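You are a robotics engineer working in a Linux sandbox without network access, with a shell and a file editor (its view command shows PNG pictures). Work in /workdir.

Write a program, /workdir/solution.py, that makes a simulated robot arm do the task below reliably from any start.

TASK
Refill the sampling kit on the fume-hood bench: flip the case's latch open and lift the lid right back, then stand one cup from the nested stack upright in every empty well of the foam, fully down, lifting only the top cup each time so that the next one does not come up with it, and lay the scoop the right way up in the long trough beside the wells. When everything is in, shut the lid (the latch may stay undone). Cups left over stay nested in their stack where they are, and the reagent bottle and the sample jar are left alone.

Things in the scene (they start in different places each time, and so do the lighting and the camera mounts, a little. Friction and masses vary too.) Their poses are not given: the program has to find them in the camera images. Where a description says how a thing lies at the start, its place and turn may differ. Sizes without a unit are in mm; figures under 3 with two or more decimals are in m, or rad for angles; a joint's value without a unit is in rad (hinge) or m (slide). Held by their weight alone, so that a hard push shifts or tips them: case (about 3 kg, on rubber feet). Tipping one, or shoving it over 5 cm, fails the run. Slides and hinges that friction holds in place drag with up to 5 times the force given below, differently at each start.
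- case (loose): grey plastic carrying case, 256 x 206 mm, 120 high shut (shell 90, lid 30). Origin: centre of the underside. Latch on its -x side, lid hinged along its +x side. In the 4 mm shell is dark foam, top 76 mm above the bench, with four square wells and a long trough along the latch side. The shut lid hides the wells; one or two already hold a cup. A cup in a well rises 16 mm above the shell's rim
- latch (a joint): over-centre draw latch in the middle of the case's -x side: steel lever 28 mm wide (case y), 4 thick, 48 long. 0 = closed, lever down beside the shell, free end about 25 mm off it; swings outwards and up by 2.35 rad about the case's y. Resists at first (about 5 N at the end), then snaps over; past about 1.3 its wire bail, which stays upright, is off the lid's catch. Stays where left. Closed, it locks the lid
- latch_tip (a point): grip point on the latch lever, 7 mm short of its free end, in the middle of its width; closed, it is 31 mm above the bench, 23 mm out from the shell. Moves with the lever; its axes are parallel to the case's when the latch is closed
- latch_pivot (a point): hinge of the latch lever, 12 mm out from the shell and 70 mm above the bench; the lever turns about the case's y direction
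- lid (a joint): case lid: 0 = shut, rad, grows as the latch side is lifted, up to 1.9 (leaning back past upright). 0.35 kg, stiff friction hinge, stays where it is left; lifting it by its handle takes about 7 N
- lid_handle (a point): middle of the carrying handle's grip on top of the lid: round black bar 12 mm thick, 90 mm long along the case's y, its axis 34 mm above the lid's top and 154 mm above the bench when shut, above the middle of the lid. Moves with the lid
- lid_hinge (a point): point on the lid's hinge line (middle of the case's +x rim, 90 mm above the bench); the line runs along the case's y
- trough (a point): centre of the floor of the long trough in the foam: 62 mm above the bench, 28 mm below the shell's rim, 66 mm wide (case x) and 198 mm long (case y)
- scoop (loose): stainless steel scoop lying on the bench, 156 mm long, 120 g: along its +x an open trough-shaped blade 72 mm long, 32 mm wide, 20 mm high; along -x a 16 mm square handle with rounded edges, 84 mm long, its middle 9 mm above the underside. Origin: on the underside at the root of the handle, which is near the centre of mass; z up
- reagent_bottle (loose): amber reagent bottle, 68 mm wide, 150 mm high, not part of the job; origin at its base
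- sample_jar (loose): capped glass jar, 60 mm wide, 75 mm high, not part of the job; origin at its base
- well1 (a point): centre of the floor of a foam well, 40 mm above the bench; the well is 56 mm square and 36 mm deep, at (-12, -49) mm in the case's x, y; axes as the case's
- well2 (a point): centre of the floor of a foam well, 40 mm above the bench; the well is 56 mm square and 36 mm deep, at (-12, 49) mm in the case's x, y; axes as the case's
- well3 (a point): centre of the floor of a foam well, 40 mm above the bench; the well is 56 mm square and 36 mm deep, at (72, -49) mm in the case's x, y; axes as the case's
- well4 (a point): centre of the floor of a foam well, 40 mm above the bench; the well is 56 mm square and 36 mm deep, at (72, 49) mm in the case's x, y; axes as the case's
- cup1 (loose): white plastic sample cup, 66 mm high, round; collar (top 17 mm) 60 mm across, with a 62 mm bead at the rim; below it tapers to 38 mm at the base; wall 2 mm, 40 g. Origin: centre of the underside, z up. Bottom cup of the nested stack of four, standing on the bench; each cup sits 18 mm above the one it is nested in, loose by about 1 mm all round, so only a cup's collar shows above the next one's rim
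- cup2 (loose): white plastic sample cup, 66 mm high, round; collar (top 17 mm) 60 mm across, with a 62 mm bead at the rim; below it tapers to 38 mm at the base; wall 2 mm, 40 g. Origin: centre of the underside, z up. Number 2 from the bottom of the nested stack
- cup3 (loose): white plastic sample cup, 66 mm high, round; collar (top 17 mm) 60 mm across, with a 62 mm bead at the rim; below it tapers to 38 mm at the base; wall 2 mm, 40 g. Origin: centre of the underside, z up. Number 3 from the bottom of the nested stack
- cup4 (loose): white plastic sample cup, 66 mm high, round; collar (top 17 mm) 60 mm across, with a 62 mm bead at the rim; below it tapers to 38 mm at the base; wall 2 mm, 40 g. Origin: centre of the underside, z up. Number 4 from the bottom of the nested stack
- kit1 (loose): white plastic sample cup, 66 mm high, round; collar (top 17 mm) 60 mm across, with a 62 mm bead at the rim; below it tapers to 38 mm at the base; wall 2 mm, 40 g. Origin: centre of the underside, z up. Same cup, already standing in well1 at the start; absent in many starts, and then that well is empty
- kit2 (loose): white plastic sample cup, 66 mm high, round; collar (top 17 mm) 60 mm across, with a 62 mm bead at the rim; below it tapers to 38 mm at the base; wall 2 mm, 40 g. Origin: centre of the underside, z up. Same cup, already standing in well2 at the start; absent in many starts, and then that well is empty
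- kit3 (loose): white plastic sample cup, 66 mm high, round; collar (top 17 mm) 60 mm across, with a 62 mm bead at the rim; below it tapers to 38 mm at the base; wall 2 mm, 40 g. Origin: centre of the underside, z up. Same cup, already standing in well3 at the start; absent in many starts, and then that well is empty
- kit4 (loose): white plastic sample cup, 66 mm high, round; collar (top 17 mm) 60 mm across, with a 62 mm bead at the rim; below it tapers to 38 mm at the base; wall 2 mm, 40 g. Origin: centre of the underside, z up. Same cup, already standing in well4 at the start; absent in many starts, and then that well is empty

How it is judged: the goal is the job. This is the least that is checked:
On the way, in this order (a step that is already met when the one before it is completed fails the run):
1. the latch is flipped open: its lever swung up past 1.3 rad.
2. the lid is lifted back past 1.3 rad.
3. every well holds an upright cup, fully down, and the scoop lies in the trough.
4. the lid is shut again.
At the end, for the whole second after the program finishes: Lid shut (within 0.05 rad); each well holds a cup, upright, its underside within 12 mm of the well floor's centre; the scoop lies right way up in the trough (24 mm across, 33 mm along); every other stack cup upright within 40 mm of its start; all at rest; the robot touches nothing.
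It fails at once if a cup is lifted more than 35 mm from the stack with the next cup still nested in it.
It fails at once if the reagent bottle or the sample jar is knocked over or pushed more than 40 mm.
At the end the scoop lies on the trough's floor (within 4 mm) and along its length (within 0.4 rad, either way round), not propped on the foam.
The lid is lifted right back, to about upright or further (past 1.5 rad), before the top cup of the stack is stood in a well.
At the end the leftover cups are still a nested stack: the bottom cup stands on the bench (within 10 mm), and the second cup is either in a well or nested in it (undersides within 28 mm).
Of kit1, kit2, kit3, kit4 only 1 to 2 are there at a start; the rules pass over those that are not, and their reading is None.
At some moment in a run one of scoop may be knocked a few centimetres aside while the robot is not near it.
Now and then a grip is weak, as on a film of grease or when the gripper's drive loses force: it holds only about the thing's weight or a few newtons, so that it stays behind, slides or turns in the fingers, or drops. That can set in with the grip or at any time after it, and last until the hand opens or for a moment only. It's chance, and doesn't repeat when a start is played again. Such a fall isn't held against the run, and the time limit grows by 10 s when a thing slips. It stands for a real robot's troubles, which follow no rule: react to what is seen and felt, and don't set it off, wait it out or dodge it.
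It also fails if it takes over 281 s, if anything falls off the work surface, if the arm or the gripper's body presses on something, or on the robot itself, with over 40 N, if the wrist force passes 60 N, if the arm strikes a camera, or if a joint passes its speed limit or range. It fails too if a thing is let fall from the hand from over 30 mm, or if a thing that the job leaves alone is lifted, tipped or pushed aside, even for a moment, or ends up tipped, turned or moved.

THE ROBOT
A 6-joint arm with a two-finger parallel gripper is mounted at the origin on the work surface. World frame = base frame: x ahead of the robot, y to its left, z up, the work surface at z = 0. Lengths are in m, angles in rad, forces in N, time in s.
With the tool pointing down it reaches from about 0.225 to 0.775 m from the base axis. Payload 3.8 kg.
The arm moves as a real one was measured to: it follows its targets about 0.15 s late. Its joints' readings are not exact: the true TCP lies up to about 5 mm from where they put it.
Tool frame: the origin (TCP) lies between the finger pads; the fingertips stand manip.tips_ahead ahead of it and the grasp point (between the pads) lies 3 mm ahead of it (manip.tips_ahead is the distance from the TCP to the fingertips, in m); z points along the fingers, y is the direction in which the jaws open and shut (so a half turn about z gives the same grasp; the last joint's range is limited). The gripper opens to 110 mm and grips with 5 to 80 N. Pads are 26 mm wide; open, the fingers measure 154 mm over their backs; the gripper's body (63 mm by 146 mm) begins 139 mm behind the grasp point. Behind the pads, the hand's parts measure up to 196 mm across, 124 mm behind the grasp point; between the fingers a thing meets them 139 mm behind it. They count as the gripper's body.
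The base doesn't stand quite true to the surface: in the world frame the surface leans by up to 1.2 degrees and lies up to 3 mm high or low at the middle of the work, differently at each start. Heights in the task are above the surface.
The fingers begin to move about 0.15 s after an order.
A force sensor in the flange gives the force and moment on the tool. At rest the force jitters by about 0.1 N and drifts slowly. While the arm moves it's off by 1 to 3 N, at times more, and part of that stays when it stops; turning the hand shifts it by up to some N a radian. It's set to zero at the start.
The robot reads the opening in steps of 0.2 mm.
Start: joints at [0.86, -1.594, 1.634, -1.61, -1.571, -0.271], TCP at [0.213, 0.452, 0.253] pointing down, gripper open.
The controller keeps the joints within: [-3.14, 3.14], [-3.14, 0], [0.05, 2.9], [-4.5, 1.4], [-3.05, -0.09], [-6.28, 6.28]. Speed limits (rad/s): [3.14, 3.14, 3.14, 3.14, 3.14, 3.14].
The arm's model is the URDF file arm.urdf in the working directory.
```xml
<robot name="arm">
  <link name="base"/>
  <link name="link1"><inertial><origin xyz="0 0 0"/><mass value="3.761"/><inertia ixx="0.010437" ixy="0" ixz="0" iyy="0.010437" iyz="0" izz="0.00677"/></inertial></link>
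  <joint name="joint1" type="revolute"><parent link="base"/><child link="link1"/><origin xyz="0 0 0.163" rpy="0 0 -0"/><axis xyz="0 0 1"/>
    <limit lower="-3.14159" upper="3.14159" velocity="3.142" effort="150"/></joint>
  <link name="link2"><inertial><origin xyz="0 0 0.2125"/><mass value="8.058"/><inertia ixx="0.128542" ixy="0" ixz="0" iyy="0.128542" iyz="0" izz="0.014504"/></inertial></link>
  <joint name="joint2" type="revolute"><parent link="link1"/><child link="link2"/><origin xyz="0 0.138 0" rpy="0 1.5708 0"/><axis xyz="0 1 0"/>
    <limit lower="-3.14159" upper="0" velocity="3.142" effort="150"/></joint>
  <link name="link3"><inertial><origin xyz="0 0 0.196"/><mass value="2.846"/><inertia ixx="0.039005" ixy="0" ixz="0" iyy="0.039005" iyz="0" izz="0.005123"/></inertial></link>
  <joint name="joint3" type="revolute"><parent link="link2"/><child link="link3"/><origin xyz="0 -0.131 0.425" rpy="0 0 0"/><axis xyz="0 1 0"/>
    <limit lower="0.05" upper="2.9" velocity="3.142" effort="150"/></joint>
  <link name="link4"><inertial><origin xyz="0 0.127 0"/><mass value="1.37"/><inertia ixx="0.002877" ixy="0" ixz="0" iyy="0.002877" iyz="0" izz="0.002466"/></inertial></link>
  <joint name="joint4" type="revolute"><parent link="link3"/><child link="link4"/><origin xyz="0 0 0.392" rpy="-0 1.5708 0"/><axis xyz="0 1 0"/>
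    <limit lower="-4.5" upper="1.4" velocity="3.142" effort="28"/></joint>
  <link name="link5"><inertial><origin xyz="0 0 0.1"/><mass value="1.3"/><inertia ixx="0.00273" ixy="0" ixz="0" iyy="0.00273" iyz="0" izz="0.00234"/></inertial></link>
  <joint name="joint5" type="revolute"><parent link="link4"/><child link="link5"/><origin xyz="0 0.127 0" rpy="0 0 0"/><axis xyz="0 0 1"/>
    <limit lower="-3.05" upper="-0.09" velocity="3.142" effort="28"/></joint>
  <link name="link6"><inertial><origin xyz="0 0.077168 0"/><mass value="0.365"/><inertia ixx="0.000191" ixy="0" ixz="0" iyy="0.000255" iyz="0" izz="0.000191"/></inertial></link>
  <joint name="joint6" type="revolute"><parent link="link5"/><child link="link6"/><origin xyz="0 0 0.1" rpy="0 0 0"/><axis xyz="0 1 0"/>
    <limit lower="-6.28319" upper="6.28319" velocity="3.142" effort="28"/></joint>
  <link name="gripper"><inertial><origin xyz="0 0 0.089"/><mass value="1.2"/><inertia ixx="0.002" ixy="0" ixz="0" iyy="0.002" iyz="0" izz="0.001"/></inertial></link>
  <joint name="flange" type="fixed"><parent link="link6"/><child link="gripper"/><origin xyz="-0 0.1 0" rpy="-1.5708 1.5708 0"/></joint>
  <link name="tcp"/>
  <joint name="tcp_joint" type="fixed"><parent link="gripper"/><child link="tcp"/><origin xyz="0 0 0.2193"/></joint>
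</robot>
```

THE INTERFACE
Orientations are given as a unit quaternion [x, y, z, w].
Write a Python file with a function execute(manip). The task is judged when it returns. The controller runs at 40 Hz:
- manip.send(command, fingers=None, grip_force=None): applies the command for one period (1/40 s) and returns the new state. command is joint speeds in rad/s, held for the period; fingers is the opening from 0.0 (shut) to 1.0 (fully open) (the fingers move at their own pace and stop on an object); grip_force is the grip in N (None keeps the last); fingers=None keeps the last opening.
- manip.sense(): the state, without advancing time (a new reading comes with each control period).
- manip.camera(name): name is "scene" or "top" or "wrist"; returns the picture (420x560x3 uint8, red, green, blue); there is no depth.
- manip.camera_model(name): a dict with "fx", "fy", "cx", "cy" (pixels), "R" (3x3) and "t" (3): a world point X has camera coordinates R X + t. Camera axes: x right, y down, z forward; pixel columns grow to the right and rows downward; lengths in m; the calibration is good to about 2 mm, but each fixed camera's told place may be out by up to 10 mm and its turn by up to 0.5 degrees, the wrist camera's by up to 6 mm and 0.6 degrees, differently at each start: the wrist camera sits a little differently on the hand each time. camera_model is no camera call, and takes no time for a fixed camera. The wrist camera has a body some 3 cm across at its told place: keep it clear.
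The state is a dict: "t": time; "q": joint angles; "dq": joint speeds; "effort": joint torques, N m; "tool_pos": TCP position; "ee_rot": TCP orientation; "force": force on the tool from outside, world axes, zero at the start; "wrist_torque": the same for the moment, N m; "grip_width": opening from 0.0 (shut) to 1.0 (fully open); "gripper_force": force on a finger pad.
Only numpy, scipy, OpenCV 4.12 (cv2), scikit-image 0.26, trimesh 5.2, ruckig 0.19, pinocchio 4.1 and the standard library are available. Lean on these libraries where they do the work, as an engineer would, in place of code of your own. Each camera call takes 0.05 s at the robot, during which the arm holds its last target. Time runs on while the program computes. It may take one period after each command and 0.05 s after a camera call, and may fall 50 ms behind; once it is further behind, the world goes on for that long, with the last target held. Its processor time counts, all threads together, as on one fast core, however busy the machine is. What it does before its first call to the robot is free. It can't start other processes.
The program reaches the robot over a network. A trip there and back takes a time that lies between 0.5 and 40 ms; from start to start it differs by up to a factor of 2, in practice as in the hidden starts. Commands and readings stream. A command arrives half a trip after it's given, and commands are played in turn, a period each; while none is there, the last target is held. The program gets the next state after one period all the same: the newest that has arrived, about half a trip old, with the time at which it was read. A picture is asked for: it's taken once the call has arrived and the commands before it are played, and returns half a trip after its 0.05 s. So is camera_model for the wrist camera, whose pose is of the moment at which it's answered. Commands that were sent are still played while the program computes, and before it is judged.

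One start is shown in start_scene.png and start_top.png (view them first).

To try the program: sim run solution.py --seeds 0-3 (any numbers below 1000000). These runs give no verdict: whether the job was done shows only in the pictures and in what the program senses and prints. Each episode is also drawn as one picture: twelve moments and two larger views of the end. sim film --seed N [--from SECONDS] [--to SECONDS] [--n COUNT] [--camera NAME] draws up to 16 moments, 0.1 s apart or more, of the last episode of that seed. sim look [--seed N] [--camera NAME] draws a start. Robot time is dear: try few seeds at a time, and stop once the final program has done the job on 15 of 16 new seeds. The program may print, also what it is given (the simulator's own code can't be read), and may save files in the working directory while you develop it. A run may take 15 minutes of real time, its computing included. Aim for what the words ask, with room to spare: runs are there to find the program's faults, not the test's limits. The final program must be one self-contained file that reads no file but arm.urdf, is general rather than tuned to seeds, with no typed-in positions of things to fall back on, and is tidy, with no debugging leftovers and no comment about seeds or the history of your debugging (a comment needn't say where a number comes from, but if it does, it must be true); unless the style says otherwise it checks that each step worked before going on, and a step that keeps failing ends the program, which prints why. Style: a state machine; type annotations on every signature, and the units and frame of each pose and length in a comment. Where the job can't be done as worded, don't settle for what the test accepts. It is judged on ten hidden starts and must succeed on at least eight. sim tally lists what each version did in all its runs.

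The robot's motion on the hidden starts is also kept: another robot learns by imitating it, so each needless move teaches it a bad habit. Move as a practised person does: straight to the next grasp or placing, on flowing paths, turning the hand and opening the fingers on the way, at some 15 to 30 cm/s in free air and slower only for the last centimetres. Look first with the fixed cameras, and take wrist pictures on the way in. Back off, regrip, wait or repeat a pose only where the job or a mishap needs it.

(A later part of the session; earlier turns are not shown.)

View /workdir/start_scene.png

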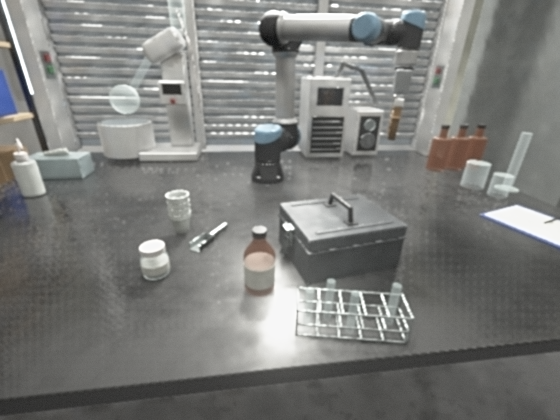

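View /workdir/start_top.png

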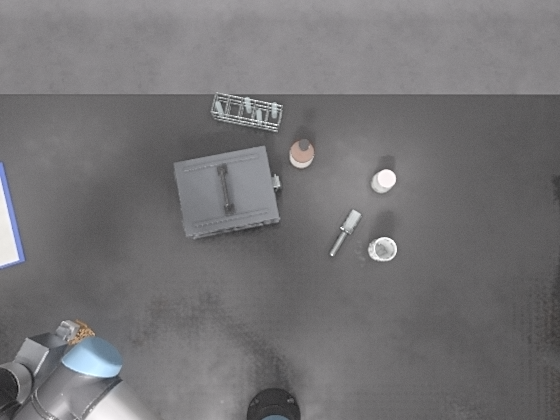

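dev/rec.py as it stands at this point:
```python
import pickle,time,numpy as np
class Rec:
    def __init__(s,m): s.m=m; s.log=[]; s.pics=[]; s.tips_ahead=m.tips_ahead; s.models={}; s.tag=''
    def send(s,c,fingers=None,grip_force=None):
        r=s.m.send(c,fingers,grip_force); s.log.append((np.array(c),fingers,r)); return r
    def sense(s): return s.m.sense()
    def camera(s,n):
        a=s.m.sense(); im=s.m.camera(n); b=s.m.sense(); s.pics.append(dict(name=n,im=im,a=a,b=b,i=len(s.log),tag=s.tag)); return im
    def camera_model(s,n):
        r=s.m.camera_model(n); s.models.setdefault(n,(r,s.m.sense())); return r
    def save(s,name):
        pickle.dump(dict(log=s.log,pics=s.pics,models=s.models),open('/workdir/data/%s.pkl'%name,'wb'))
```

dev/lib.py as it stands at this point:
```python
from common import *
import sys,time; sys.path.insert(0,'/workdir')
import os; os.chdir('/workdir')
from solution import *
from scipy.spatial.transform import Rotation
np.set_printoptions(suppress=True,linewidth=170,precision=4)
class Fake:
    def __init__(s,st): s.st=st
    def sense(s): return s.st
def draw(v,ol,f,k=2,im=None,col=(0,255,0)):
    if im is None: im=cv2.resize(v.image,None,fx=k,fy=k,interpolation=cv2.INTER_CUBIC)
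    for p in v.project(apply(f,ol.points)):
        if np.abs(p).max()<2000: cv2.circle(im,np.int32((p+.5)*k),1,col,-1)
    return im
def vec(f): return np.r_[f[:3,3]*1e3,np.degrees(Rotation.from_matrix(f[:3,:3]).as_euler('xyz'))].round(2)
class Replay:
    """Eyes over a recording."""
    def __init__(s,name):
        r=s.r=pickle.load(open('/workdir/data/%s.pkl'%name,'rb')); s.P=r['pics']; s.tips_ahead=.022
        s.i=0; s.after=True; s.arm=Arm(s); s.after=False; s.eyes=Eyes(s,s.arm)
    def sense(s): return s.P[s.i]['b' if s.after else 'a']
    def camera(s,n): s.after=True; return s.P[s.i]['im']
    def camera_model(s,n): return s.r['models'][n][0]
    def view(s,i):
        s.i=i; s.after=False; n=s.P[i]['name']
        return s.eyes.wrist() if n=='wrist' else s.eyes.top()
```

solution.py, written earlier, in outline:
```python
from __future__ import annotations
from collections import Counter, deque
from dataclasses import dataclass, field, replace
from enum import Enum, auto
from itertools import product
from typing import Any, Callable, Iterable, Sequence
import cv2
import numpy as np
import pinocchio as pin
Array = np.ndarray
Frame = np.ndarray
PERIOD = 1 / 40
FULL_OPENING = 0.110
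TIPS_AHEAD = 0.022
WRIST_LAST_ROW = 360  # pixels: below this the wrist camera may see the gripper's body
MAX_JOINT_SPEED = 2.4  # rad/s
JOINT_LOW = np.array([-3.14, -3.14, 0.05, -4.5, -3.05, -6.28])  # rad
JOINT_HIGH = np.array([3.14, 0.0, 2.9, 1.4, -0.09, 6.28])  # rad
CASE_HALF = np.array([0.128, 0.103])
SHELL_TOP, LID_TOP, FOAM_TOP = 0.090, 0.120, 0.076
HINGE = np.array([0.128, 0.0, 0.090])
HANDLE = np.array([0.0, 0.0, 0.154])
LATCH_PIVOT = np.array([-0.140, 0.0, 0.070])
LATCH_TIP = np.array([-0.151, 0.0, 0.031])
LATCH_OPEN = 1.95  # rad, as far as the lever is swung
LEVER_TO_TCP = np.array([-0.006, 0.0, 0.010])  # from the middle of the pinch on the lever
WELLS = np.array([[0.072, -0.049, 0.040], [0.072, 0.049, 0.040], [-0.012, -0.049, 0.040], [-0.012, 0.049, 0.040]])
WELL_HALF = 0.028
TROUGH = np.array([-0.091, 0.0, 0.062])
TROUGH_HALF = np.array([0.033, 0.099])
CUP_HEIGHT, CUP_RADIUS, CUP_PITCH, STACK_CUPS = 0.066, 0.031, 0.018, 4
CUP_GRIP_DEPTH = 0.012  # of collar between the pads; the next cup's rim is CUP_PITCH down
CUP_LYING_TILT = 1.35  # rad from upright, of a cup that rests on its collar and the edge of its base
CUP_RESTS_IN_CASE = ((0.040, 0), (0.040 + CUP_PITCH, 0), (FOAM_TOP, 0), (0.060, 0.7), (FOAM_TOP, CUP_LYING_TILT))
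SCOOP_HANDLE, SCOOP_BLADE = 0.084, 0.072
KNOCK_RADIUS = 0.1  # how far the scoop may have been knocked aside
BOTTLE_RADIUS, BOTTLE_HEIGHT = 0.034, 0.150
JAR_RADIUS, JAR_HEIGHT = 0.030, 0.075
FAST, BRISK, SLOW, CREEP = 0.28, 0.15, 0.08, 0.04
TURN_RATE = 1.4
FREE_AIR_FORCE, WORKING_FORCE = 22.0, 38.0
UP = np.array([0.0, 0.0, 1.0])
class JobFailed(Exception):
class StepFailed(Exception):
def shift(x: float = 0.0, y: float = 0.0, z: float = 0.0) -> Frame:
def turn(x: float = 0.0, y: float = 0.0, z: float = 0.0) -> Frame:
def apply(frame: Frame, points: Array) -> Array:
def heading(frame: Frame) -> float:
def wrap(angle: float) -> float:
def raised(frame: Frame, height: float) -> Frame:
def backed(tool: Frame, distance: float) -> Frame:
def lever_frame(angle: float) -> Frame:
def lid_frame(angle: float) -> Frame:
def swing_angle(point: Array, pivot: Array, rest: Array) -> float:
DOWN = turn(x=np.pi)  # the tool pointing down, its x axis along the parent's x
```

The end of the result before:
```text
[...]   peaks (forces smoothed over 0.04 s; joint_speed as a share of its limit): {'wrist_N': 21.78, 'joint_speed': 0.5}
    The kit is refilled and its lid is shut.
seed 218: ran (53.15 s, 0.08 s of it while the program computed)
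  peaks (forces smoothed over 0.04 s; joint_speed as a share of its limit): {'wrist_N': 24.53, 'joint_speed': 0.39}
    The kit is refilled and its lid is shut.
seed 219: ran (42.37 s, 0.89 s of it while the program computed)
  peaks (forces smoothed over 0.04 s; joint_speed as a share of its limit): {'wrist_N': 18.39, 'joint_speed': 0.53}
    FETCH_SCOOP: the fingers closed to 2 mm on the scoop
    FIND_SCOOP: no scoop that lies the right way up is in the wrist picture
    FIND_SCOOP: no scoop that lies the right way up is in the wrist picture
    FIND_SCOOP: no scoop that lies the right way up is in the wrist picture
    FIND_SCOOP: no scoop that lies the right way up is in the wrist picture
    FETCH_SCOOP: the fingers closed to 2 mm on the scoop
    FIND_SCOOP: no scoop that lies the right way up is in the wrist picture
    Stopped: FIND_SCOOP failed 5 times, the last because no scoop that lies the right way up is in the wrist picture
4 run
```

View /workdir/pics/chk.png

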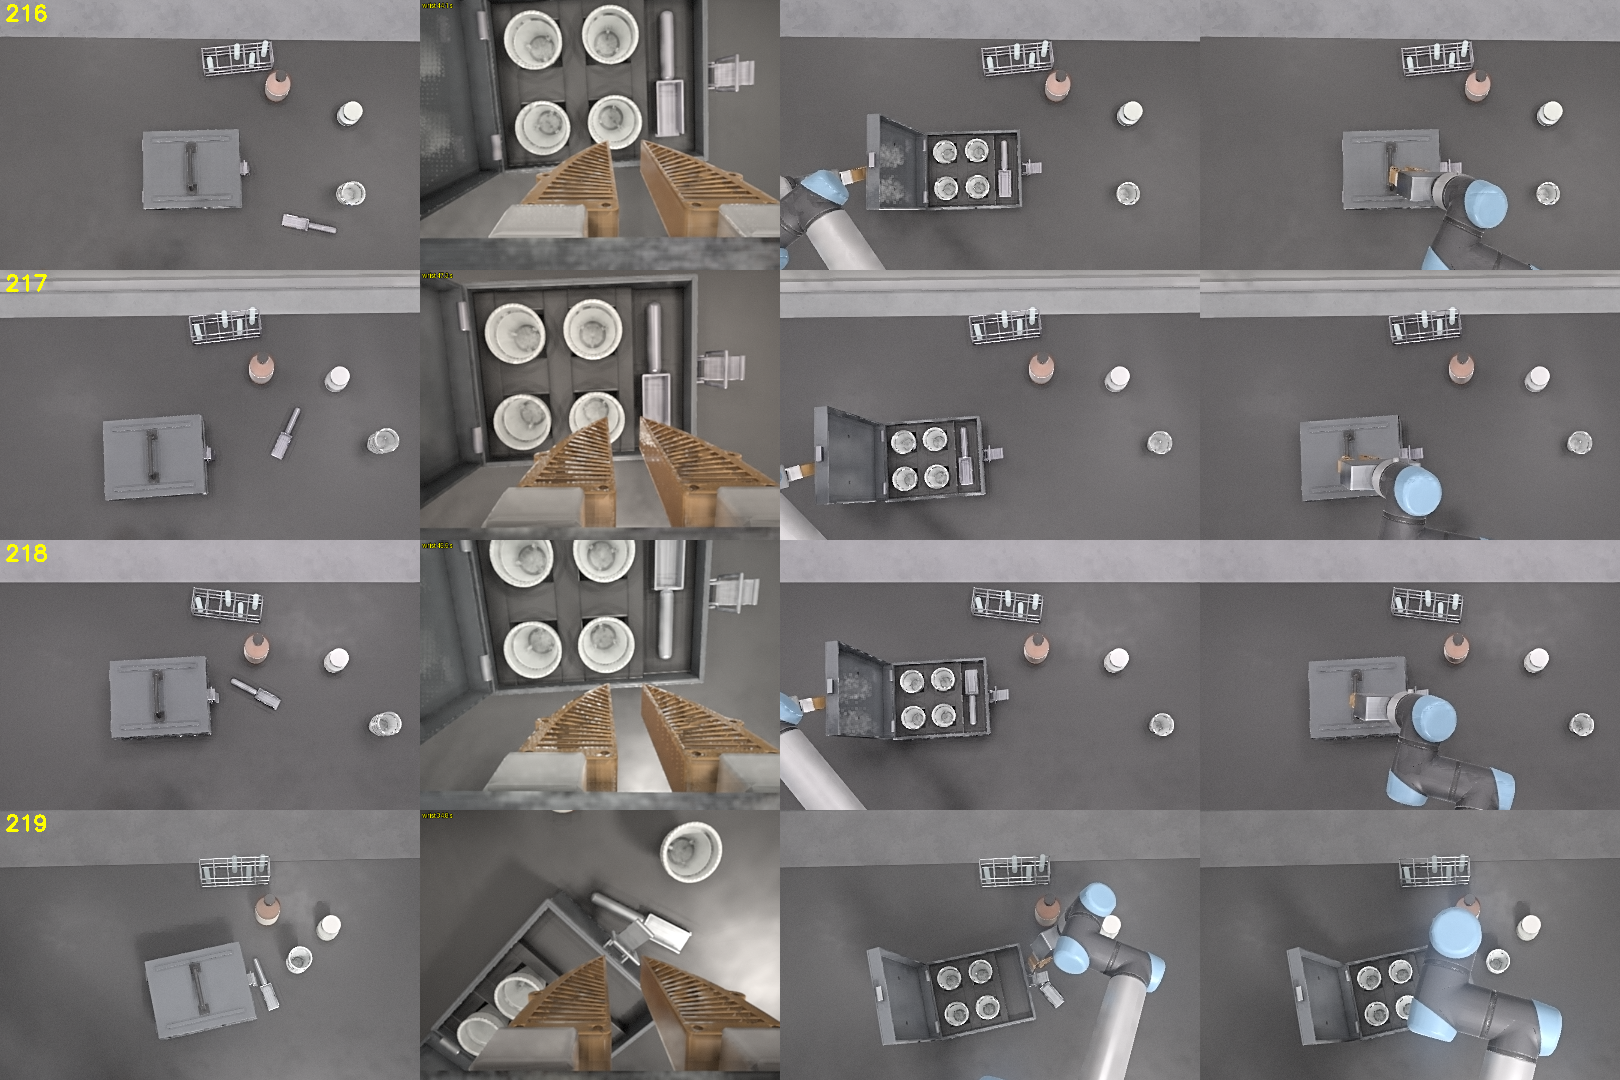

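```bash
cd /workdir; cat > dev/run2.py <<'E'
import sys; sys.path[:0]=['/workdir','/workdir/dev']
import solution, numpy as np
from rec import Rec
np.set_printoptions(suppress=True,precision=4)
def execute(m):
    m=Rec(m); name='r_%d'%(abs(m.camera_model('top')['t'][0])*1e6); print(name)
    def spy(cls,n):
        f=getattr(cls,n)
        def g(s,*a):
            r=f(s,*a); B=getattr(s,'bench',s); L=np.linalg.inv(B.case)@B.scoop; print('%.2f'%m.sense()['t'],n,r if np.size(r)<5 else '',B.scoop[:3,3],L[:3,3],round(solution.heading(L),2)); return r
        setattr(cls,n,g)
    spy(solution.Job,'choose_scoop_grip'); spy(solution.Job,'choose_scoop_lift'); spy(solution.Bench,'sight_scoop'); spy(solution.Bench,'spot_scoop')
    try: solution.execute(m)
    finally: m.save(name)
E
sim run dev/run2.py --seeds 219;  sim film --seed 219 --from 27 --to 30 --n 12 --camera wrist
```

```text
seed 219: ran (35.54 s, 0.72 s of it while the program computed)
  peaks (forces smoothed over 0.04 s; joint_speed as a share of its limit): {'wrist_N': 14.15, 'joint_speed': 0.53}
  printed:
    r_12644
    21.03 spot_scoop True [ 0.5713 -0.0751  0.0044] [-0.1798  0.0153  0.0015] 1.67
    24.44 spot_scoop True [ 0.5719 -0.0764  0.0044] [-0.1816  0.0141  0.0006] 1.66
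    24.58 choose_scoop_grip ScoopGrip(along=0.062, pitch=-0.2, roll=-0.4) [ 0.5719 -0.0764  0.0044] [-0.1816  0.0141  0.0006] 1.66
    26.43 sight_scoop  [ 0.5735 -0.081   0.0044] [-0.1865  0.0135  0.0007] 1.73
    FETCH_SCOOP: the fingers closed to 2 mm on the scoop
    31.56 spot_scoop False [ 0.5735 -0.081   0.0044] [-0.1865  0.0135  0.0007] 1.73
    FIND_SCOOP: no scoop that lies the right way up is in the wrist picture
    32.17 spot_scoop False [ 0.5735 -0.081   0.0044] [-0.1865  0.0135  0.0007] 1.73
    FIND_SCOOP: no scoop that lies the right way up is in the wrist picture
    32.80 spot_scoop False [ 0.5735 -0.081   0.0044] [-0.1865  0.0135  0.0007] 1.73
    FIND_SCOOP: no scoop that lies the right way up is in the wrist picture
    33.42 spot_scoop False [ 0.5735 -0.081   0.0044] [-0.1865  0.0135  0.0007] 1.73
    FIND_SCOOP: no scoop that lies the right way up is in the wrist picture
    34.04 spot_scoop False [ 0.5735 -0.081   0.0044] [-0.1865  0.0135  0.0007] 1.73
    FIND_SCOOP: no scoop that lies the right way up is in the wrist picture
    Stopped: FIND_SCOOP failed 5 times, the last because no scoop that lies the right way up is in the wrist picture
seed 219 drawn, picture: /workdir/pics/film_89_219.png
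1 run
picture: /workdir/pics/part_65_219.png
```

View /workdir/pics/part_65_219.png

```bash
cd /workdir/dev; cat > t44.py <<'E'
from lib import *
R=Replay('r_12644'); print([(i,p['name'][0],round(p['a']['t'],1)) for i,p in enumerate(R.P)])
for l in R.r['log'][::2]:
    s=l[2]
    if 27.2<s['t']<28.6: print(round(s['t'],2), round(s['grip_width']*110,1), round(s['gripper_force'],1), np.round(np.array(s['tool_pos'])*1e3,1), np.round(s['force'],1))
b=Bench(R.view(1),R.arm.frame[:3,3]); b.sight_shut_case(R.view(2))
idx=[i for i,p in enumerate(R.P) if p['name']=='wrist' and p['a']['t']>26][:2]; ims=[]
sc=shift(.5735,-.081,.0044)@turn(z=heading(b.case)+1.73)
for i in idx:
    v=R.view(i); f=fit_scoop(v,sc,.0015); print(f.matched,vec(f.frame)); g=fit_scoop(v,sc,.01); print(g.matched,vec(g.frame)); ims.append(draw(v,SCOOP_OUTLINE,f.frame))
    s,fr=search_scoop(v,sc[:3,3],.17,.0044); print('search',s,vec(fr)); print('hollow',snap_outline(v,v.log_grey(.5),HOLLOW_OUTLINE,f.frame,[3e-4]*3+[1e-4]*3,f.frame,.04).matched)
cv2.imwrite('pics/t.png',np.hstack(ims)[...,::-1])
E
python3 t44.py
```

View /workdir/pics/t.png

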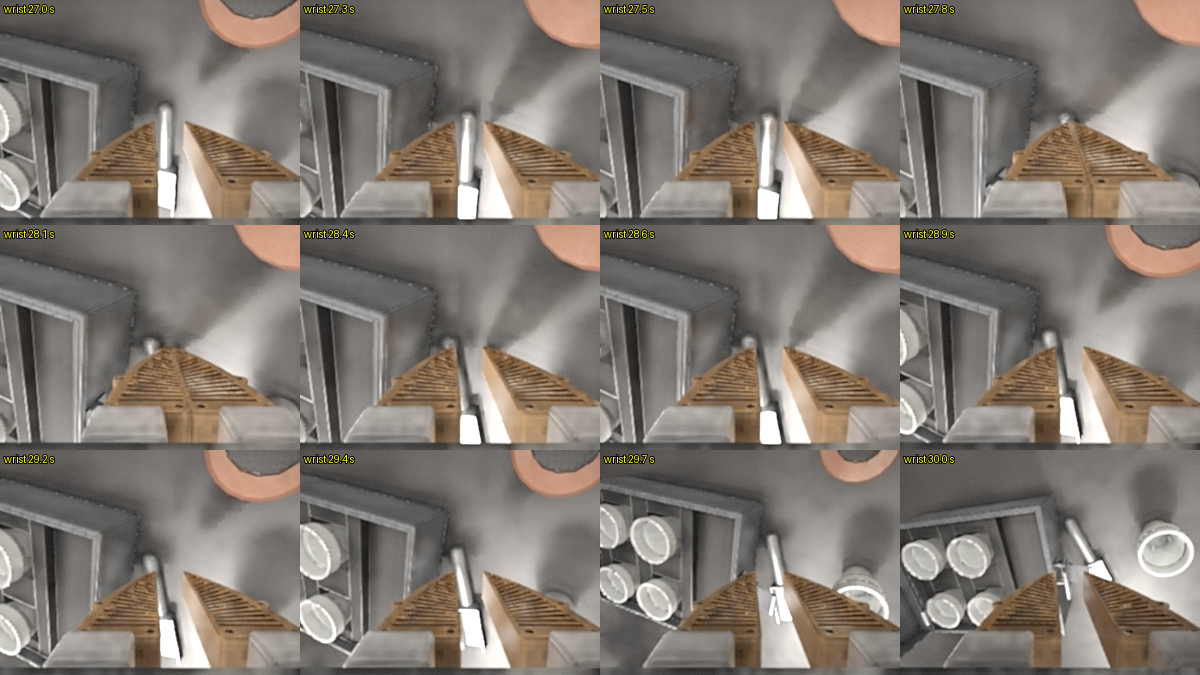

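```text
[(0, 'w', 0.0), (1, 't', 0.1), (2, 'w', 2.2), (3, 'w', 3.3), (4, 'w', 7.4), (5, 'w', 13.9), (6, 't', 14.9), (7, 'w', 15.2), (8, 'w', 17.0), (9, 'w', 18.4), (10, 'w', 20.0), (11, 't', 21.0), (12, 'w', 21.3), (13, 'w', 23.0), (14, 'w', 24.3), (15, 't', 24.4), (16, 'w', 26.4), (17, 'w', 31.4), (18, 't', 31.5), (19, 'w', 32.0), (20, 't', 32.1), (21, 'w', 32.6), (22, 't', 32.8), (23, 'w', 33.2), (24, 't', 33.4), (25, 'w', 33.9), (26, 't', 34.0)]
27.23 28.1 0.0 [643.8 -69.8  48.7] [1.6 0.  0.5]
27.28 28.1 0.0 [642.4 -68.4  44.6] [2.1 0.6 0.1]
27.33 28.1 0.0 [641.2 -67.3  41.2] [1.7 0.5 0.2]
27.38 28.1 0.0 [640.2 -66.5  38.5] [1.8 0.1 0.6]
27.43 28.1 0.0 [639.5 -65.9  36.5] [1.2 0.5 0.1]
27.48 28.1 0.0 [639.  -65.4  35.2] [1.3 0.8 0.3]
27.53 28.1 0.0 [638.7 -65.2  34.5] [ 1.7  0.8 -0.2]
27.58 28.1 0.0 [638.6 -65.1  34. ] [1.8 0.7 0.3]
27.63 19.0 0.2 [638.5 -65.   33.8] [1.6 0.6 0.5]
27.68 6.9 3.2 [638.5 -65.   33.7] [1.5 0.4 3.1]
27.73 2.4 5.4 [638.6 -65.   33.8] [1.7 0.2 2. ]
27.78 0.9 6.3 [638.6 -65.   33.8] [2.  0.3 2.3]
27.83 0.4 6.8 [638.6 -65.   33.8] [1.8 0.2 2.1]
27.88 0.4 0.0 [638.5 -65.   33.7] [1.4 0.4 0.6]
27.93 0.4 0.0 [638.5 -65.   33.6] [1.6 0.2 0.6]
27.98 0.4 0.0 [638.5 -65.   33.6] [1.5 0.2 0.7]
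28.03 0.4 0.0 [638.5 -65.   33.6] [1.6 0.3 0.5]
28.08 0.4 0.0 [638.5 -65.   33.6] [1.6 0.3 0.6]
28.13 3.5 0.0 [638.5 -65.   33.6] [1.7 0.4 0.7]
28.18 16.1 0.0 [638.5 -64.9  33.6] [1.6 0.3 0.8]
28.23 22.5 0.0 [638.5 -65.   33.6] [1.6 0.4 0.7]
28.28 24.8 0.0 [638.5 -65.   33.6] [1.7 0.2 0.6]
28.33 25.6 0.0 [638.5 -65.   33.6] [1.5 0.3 0.9]
28.38 25.9 0.0 [638.5 -65.   33.6] [1.4 0.3 0.4]
28.43 25.9 0.0 [638.6 -65.1  34. ] [1.3 0.2 0.1]
28.48 26.1 0.0 [638.8 -65.4  34.8] [ 1.3  0.6 -0.1]
28.53 26.1 0.0 [639.4 -65.9  36.6] [ 1.4  0.8 -1.2]
28.58 26.1 0.0 [640.5 -66.8  39.5] [ 1.5  0.7 -0.7]
0.4554862697686355 [ 573.59  -80.94    4.48   -0.     -0.   -158.88]
0.5842717057524052 [ 577.53  -81.5    10.53   -0.     -0.   -158.96]
search 0.9358501434326172 [ 576.14  -76.      4.4     0.      0.   -162.81]
hollow 0.03571428571428571
0.18623436609709074 [ 572.31  -81.11    4.38   -0.      0.   -157.77]
0.1859288319931051 [ 572.15  -81.      4.38   -0.      0.   -157.8 ]
search 0.9573173522949219 [ 667.37 -219.29    4.4     0.      0.    103.13]
hollow 0.22445784452132658
```

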